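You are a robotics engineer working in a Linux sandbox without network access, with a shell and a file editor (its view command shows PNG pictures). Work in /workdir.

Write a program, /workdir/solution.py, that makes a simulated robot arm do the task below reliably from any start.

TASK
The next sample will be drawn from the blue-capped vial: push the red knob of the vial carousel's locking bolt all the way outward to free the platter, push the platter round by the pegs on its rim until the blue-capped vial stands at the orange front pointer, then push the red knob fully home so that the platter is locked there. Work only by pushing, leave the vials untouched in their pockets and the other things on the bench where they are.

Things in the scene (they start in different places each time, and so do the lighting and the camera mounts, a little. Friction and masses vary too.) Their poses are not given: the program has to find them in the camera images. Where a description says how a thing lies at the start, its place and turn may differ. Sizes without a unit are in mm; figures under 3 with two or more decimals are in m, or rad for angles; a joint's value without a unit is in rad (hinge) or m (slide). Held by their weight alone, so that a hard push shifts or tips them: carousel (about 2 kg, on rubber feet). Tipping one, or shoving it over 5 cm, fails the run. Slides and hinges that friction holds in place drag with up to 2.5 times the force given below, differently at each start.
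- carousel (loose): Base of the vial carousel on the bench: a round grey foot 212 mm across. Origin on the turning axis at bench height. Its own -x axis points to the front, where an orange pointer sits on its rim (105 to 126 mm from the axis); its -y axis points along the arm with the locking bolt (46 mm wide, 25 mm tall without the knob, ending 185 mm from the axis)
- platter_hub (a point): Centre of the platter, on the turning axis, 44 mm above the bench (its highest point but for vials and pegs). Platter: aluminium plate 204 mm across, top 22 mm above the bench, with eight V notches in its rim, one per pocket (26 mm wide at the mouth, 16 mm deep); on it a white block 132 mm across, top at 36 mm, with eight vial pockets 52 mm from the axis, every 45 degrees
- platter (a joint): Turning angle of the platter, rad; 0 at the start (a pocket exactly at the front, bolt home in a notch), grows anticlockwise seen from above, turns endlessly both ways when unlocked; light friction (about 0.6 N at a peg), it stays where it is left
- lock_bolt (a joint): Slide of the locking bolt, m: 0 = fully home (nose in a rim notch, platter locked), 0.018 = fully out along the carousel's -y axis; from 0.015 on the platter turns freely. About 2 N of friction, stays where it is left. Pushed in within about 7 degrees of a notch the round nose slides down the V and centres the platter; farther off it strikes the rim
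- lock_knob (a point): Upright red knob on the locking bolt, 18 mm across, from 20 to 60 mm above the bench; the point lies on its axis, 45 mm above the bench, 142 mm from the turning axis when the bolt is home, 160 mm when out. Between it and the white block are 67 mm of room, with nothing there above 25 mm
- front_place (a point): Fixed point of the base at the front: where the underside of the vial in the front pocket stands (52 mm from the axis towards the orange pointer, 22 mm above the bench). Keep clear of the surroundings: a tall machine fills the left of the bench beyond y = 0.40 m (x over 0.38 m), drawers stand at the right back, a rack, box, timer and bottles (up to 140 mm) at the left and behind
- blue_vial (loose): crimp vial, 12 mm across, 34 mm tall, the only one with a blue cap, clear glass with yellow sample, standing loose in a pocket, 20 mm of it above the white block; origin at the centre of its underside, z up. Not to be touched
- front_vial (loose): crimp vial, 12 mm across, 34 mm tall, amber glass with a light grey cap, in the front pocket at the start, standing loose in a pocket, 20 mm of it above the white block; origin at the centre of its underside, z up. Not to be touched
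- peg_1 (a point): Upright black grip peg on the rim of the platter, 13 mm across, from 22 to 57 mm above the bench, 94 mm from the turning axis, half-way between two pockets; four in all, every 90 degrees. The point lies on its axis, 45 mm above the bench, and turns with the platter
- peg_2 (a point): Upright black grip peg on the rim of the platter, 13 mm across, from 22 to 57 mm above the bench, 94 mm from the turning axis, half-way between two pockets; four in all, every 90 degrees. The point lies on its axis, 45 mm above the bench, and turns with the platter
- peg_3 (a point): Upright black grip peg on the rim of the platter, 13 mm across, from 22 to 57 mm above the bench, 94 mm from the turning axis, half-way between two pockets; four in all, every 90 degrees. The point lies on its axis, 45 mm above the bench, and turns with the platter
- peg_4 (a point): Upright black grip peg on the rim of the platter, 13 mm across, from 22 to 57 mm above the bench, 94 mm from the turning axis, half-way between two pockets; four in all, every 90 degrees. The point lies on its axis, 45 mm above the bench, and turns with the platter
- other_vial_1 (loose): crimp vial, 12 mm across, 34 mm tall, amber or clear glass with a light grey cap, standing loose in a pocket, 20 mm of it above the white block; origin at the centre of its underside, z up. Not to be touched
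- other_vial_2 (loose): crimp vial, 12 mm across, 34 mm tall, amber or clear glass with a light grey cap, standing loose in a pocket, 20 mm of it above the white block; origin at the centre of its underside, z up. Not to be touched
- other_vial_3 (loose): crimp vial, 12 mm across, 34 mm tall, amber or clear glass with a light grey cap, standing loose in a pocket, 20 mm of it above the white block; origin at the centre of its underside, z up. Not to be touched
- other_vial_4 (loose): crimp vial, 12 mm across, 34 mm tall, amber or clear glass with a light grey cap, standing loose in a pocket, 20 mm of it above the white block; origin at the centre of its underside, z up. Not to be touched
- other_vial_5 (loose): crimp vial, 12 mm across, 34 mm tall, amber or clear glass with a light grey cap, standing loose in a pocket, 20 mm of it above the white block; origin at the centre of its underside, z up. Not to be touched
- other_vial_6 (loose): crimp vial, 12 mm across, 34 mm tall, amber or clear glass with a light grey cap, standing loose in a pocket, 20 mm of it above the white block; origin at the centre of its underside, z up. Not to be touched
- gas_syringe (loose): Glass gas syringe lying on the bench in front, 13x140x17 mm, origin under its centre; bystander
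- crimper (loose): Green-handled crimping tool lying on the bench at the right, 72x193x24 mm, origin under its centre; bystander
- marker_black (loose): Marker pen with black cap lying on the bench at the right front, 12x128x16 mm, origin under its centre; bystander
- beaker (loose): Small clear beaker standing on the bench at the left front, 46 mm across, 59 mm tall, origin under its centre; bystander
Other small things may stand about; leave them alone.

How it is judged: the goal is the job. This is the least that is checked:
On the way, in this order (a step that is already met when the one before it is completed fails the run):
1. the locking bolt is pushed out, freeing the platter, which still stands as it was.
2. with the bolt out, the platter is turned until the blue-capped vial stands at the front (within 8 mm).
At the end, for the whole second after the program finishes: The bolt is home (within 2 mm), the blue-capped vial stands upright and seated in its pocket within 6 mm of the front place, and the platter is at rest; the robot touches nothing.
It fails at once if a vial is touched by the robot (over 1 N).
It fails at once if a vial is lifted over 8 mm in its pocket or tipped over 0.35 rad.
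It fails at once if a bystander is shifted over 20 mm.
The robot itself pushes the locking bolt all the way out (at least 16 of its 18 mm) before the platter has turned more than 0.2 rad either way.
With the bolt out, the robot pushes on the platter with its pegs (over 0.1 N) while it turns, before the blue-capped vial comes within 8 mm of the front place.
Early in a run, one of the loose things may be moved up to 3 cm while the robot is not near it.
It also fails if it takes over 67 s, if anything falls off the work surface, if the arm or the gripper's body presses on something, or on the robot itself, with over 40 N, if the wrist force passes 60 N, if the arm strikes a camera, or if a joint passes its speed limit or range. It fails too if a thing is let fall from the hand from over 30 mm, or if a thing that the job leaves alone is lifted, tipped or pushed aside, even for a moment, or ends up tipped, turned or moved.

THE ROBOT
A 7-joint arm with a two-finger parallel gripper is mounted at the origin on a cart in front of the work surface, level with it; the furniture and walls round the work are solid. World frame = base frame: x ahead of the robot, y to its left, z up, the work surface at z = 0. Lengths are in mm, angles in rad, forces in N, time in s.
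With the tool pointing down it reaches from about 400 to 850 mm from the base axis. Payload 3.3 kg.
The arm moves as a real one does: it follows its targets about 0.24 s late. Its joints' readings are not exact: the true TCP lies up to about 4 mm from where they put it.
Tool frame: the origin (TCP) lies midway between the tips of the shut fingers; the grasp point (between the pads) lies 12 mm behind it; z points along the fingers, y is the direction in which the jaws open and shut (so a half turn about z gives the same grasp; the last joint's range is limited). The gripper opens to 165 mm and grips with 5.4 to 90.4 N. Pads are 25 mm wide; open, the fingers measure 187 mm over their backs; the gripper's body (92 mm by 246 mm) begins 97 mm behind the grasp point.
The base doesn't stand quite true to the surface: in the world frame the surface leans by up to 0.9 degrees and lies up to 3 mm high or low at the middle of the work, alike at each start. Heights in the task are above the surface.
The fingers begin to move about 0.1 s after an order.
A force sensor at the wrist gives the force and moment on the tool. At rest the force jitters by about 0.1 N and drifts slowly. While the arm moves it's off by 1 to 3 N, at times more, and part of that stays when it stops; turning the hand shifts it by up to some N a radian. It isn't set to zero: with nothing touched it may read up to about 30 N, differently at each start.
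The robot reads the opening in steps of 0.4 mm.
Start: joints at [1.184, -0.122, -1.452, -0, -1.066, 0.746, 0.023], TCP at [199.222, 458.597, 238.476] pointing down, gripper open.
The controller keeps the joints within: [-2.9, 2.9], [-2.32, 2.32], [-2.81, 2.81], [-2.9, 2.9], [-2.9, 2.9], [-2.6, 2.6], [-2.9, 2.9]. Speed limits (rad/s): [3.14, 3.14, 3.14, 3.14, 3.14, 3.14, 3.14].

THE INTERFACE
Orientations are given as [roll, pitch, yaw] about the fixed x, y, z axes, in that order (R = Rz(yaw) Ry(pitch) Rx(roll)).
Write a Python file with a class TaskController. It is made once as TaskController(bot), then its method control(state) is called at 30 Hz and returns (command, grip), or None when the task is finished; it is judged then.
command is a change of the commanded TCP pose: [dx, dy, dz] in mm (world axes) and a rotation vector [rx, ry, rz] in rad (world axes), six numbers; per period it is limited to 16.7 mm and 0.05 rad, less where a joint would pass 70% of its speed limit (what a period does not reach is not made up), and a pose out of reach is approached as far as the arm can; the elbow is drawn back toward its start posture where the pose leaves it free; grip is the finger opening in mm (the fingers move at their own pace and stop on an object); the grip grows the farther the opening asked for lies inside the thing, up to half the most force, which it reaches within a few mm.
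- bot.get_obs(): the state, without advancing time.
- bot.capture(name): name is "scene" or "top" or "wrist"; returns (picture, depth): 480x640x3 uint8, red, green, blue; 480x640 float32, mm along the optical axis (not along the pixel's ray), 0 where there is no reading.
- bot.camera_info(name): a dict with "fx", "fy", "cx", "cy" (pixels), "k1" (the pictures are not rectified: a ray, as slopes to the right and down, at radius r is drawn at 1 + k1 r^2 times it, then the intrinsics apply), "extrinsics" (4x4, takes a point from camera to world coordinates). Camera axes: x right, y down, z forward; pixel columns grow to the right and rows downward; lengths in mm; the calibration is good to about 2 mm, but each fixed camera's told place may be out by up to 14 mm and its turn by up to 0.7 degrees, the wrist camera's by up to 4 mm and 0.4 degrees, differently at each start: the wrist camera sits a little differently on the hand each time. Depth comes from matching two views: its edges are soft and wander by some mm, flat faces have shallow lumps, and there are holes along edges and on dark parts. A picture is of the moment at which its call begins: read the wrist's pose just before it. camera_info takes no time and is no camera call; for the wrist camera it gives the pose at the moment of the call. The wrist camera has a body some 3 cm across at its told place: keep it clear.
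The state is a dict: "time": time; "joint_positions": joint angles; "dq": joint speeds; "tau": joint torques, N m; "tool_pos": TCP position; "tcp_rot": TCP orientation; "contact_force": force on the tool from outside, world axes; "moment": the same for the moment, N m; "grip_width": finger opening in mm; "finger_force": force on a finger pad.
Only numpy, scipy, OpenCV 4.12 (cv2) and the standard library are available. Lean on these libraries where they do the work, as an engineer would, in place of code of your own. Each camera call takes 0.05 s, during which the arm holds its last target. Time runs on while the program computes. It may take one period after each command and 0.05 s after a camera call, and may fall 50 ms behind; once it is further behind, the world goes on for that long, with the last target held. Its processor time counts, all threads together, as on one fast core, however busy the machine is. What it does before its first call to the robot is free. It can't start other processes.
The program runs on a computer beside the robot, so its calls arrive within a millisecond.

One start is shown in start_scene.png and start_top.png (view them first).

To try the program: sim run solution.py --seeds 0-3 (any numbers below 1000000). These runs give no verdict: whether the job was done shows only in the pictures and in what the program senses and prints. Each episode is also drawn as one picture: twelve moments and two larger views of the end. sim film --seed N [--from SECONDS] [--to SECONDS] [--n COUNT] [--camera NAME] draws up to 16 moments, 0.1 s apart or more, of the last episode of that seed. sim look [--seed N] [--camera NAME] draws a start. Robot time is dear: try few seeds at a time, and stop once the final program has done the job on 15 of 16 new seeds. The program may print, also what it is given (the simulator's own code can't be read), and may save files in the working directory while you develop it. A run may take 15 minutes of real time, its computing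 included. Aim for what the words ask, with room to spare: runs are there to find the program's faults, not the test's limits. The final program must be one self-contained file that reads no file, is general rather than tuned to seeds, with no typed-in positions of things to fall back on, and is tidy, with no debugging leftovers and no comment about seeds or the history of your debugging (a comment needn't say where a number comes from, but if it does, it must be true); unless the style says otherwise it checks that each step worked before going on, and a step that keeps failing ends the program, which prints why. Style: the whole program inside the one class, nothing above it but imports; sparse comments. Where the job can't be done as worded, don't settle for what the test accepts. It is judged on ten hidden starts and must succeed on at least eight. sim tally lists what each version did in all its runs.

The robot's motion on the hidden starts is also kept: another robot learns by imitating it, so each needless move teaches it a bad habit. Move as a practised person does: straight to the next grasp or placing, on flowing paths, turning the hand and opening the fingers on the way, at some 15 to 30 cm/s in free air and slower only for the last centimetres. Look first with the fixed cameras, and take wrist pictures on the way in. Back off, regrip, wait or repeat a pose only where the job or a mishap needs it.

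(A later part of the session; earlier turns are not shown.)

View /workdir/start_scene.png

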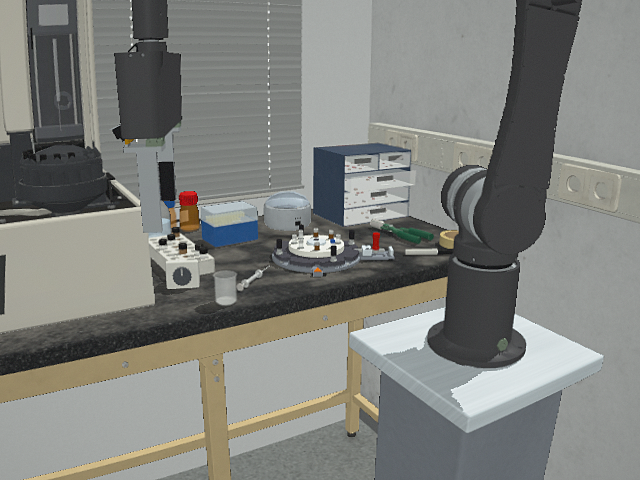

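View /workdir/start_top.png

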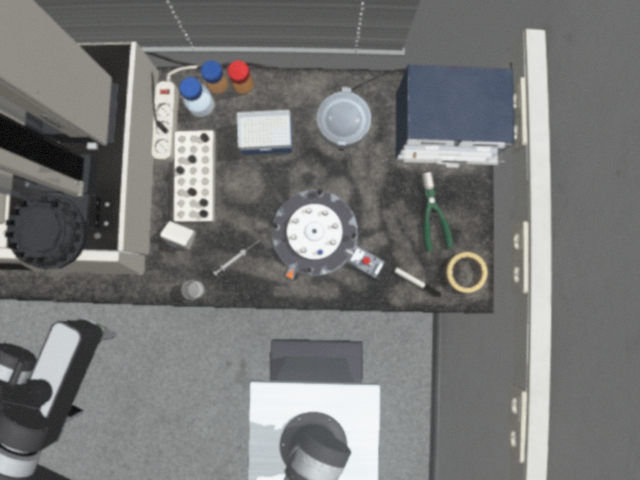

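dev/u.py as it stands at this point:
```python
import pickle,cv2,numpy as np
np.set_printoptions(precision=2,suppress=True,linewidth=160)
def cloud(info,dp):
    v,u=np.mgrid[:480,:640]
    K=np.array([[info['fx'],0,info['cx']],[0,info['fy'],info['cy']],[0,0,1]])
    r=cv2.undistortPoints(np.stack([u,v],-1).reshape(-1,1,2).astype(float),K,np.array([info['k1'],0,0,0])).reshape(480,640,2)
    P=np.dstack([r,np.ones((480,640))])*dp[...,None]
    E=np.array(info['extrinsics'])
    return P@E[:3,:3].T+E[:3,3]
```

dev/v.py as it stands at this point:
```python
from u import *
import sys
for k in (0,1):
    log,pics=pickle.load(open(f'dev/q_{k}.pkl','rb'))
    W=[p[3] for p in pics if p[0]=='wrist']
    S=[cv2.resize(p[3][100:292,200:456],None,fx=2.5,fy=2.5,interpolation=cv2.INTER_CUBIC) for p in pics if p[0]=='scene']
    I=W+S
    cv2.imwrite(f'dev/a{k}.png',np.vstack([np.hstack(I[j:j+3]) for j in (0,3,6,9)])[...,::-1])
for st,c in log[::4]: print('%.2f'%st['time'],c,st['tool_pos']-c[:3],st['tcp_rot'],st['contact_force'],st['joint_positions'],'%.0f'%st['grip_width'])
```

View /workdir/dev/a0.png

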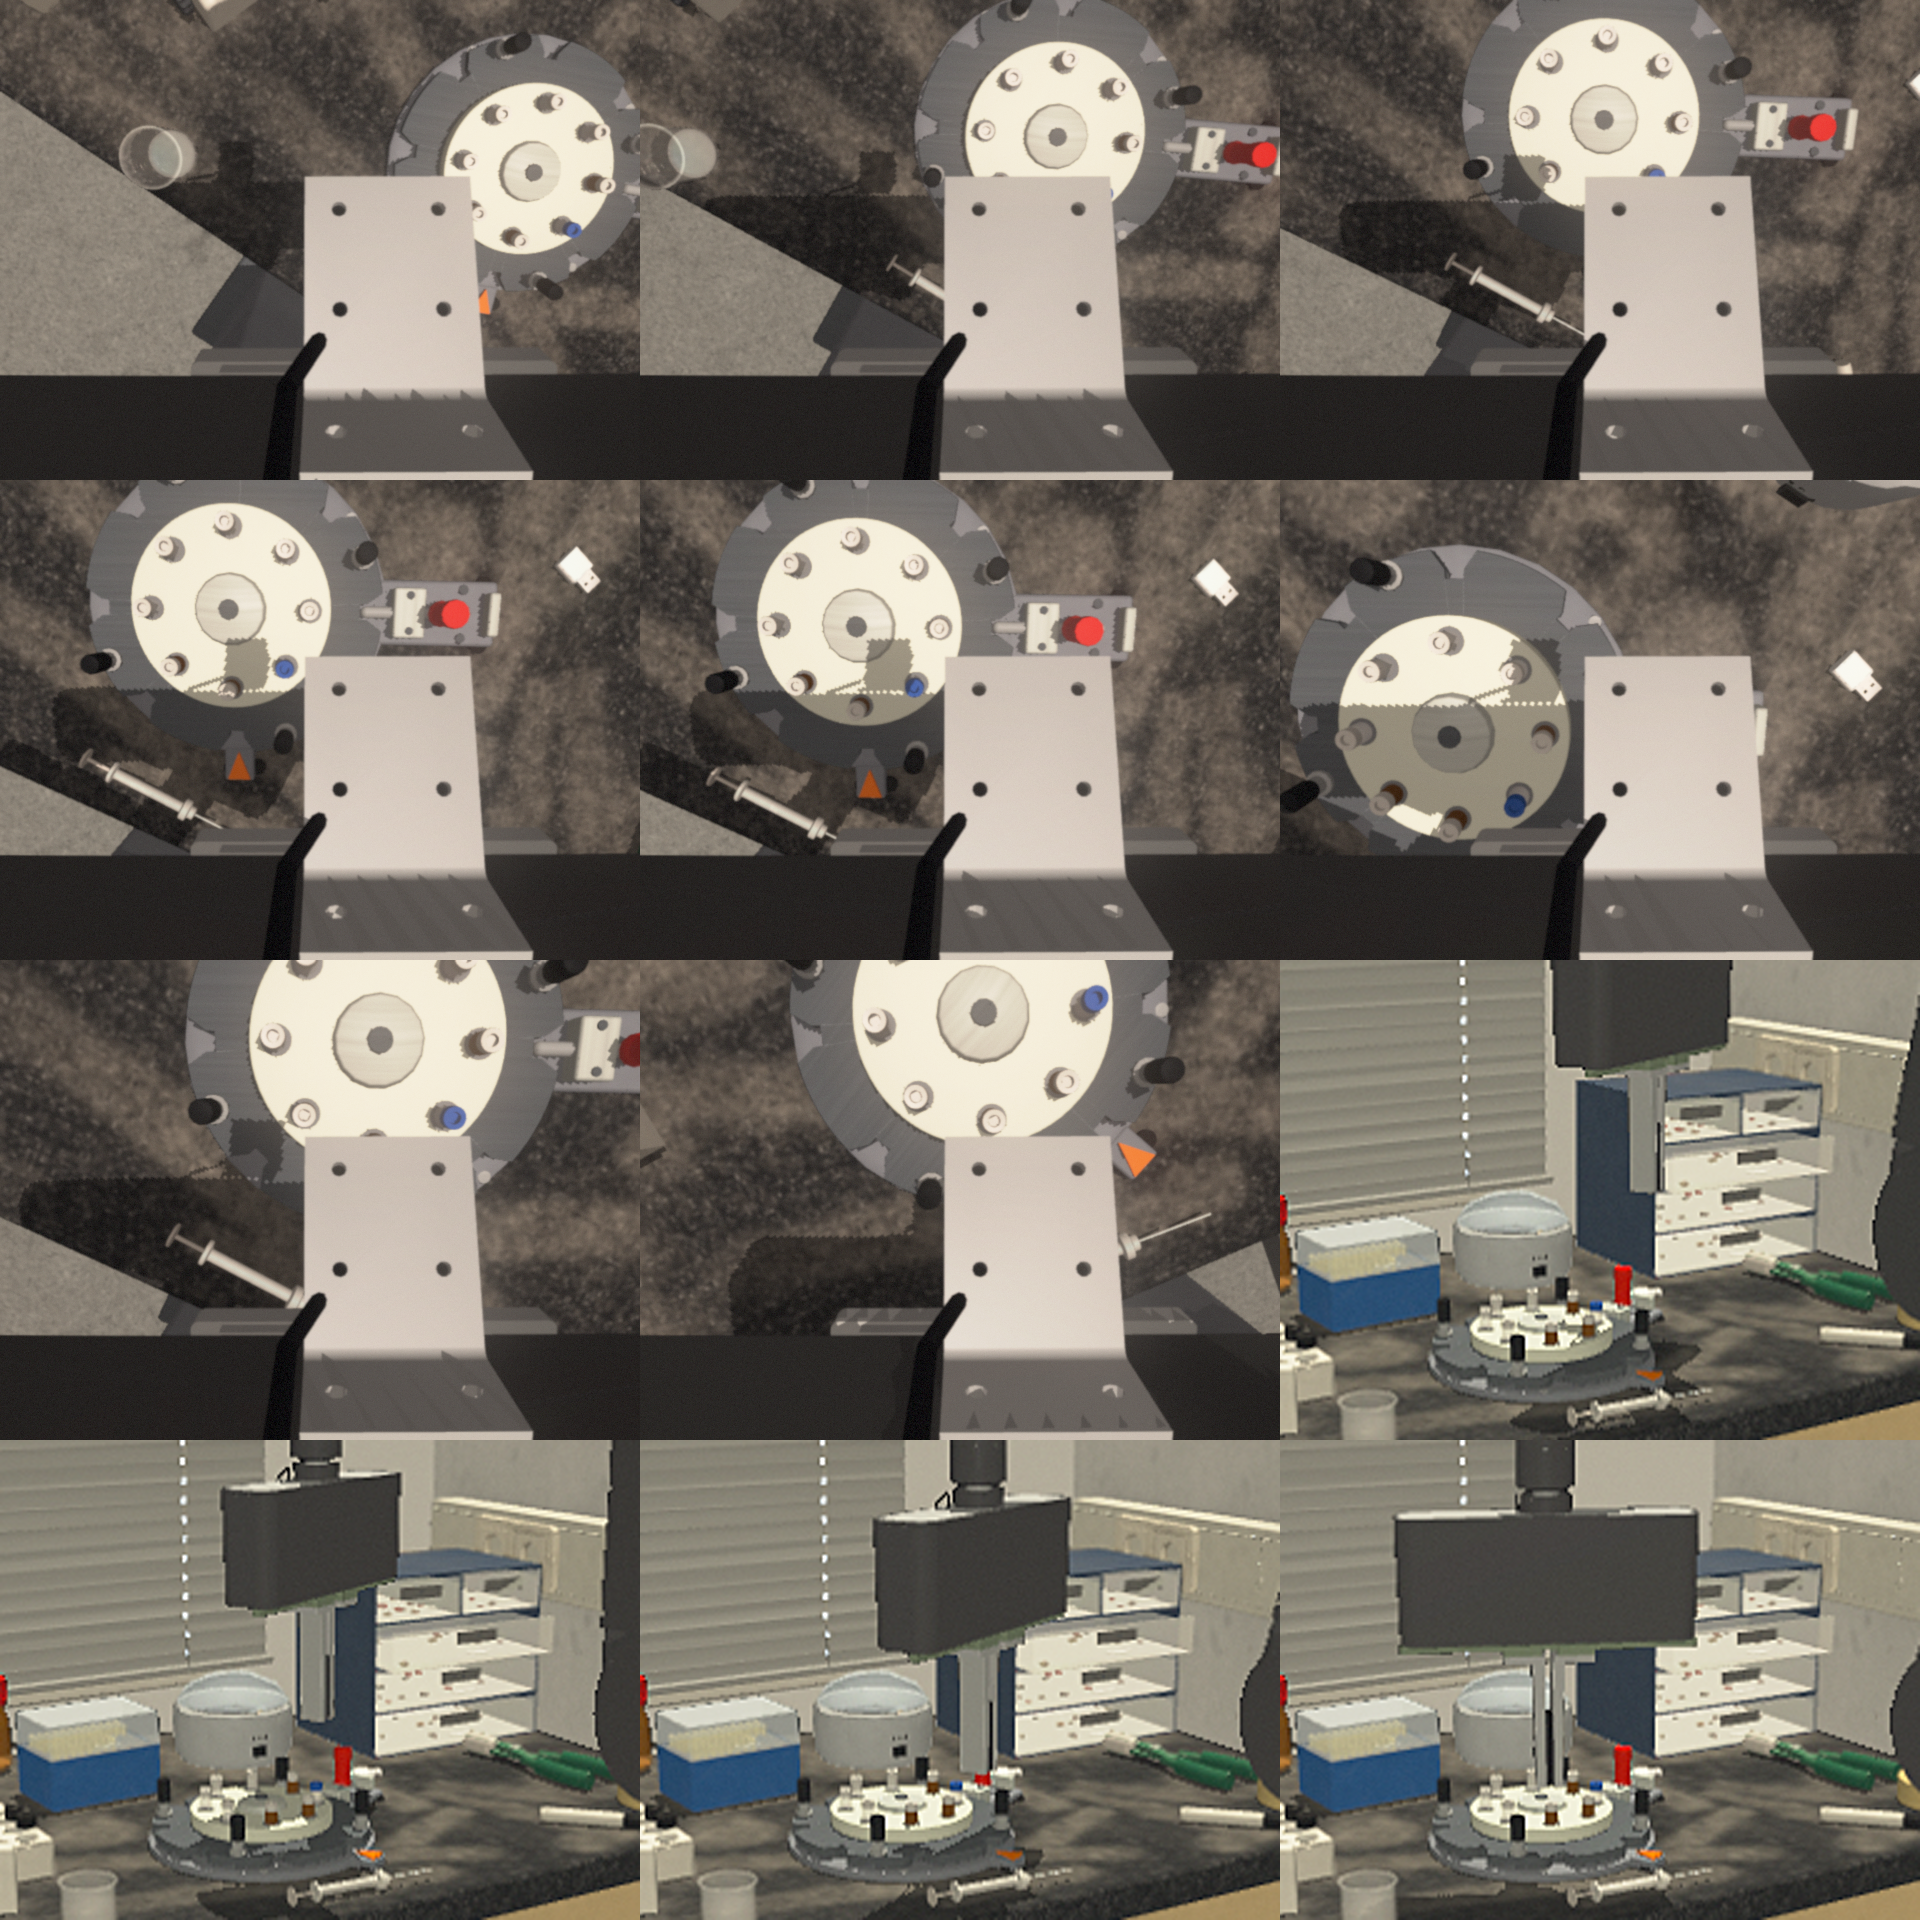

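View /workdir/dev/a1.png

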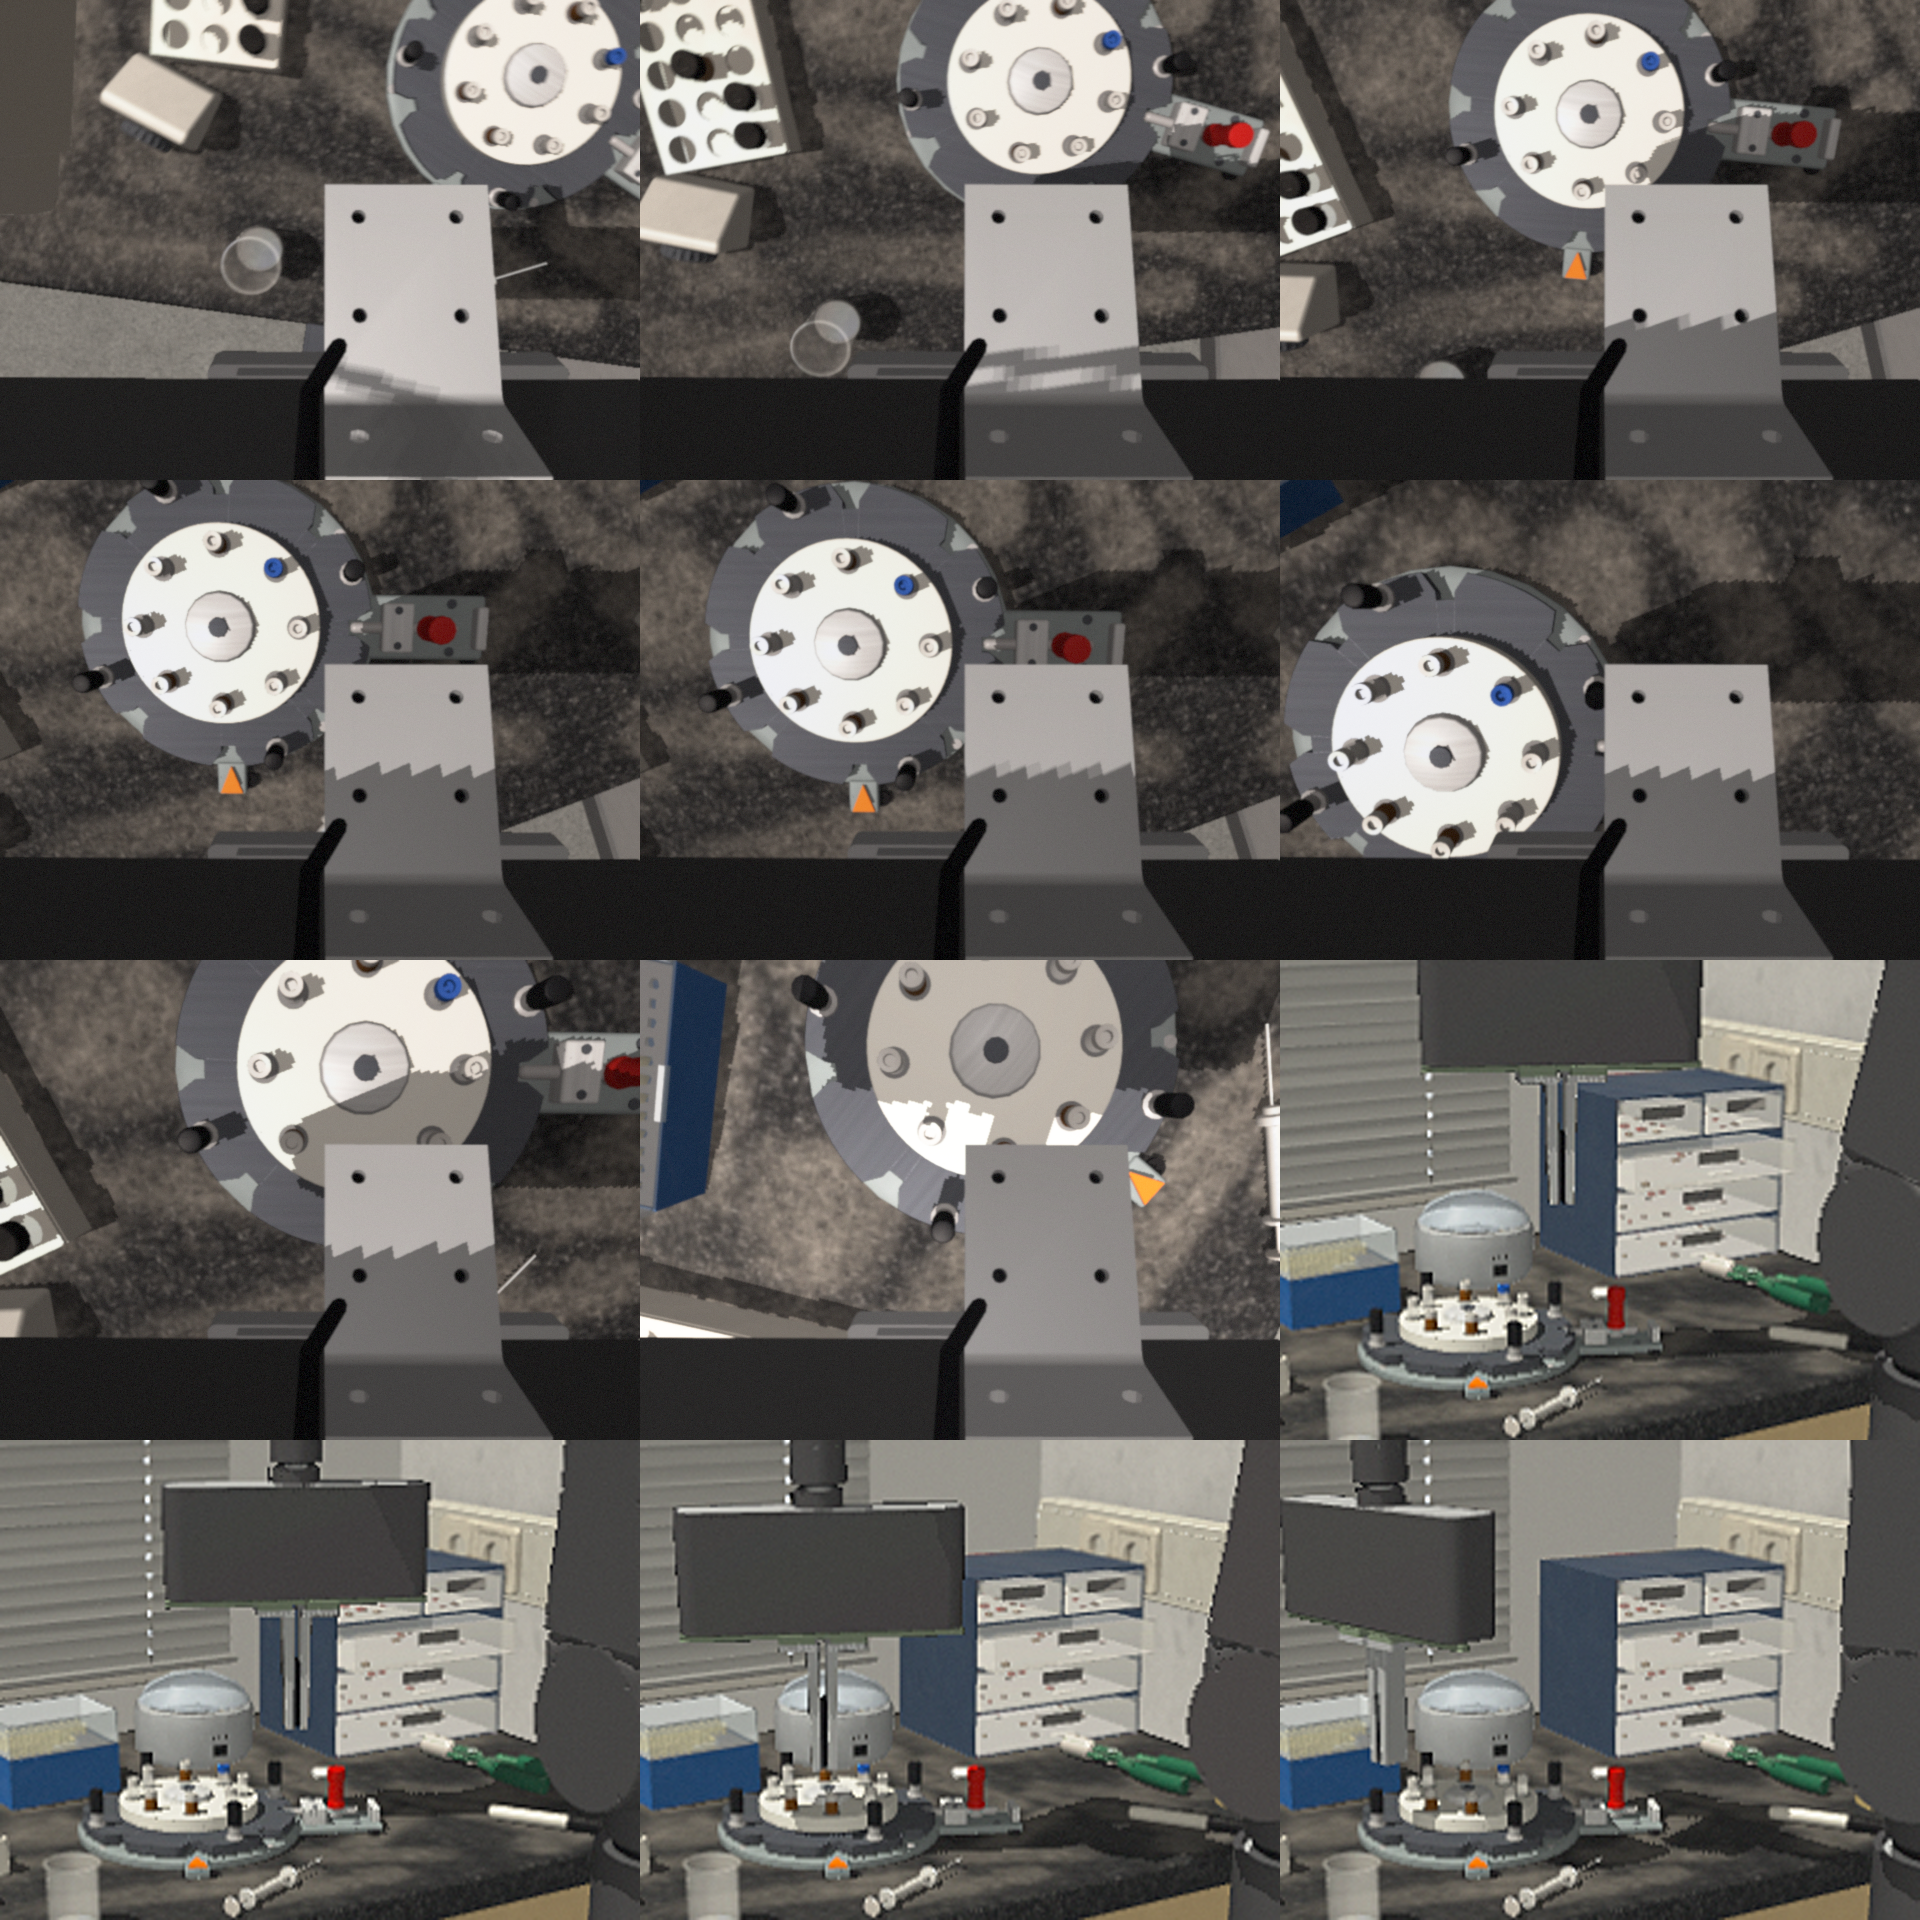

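```bash
cd /workdir; cat > dev/v.py <<'E'
from u import *
rows=[]
for k in (0,1):
    log,pics=pickle.load(open(f'dev/q_{k}.pkl','rb'))
    I=[]
    for n,st,i,im,dp in [p for p in pics if p[0]=='wrist'][2:]:
        z=cloud(i,dp)[...,2]
        b=cv2.applyColorMap(np.clip((z+5)*3.6,0,255).astype(np.uint8),cv2.COLORMAP_TURBO); b[dp==0]=0
        I.append(b[:380])
    rows+= [np.hstack(I[:3]),np.hstack(I[3:6])]
cv2.imwrite('dev/a.png',np.vstack(rows))
E
python3 dev/v.py
```

View /workdir/dev/a.png

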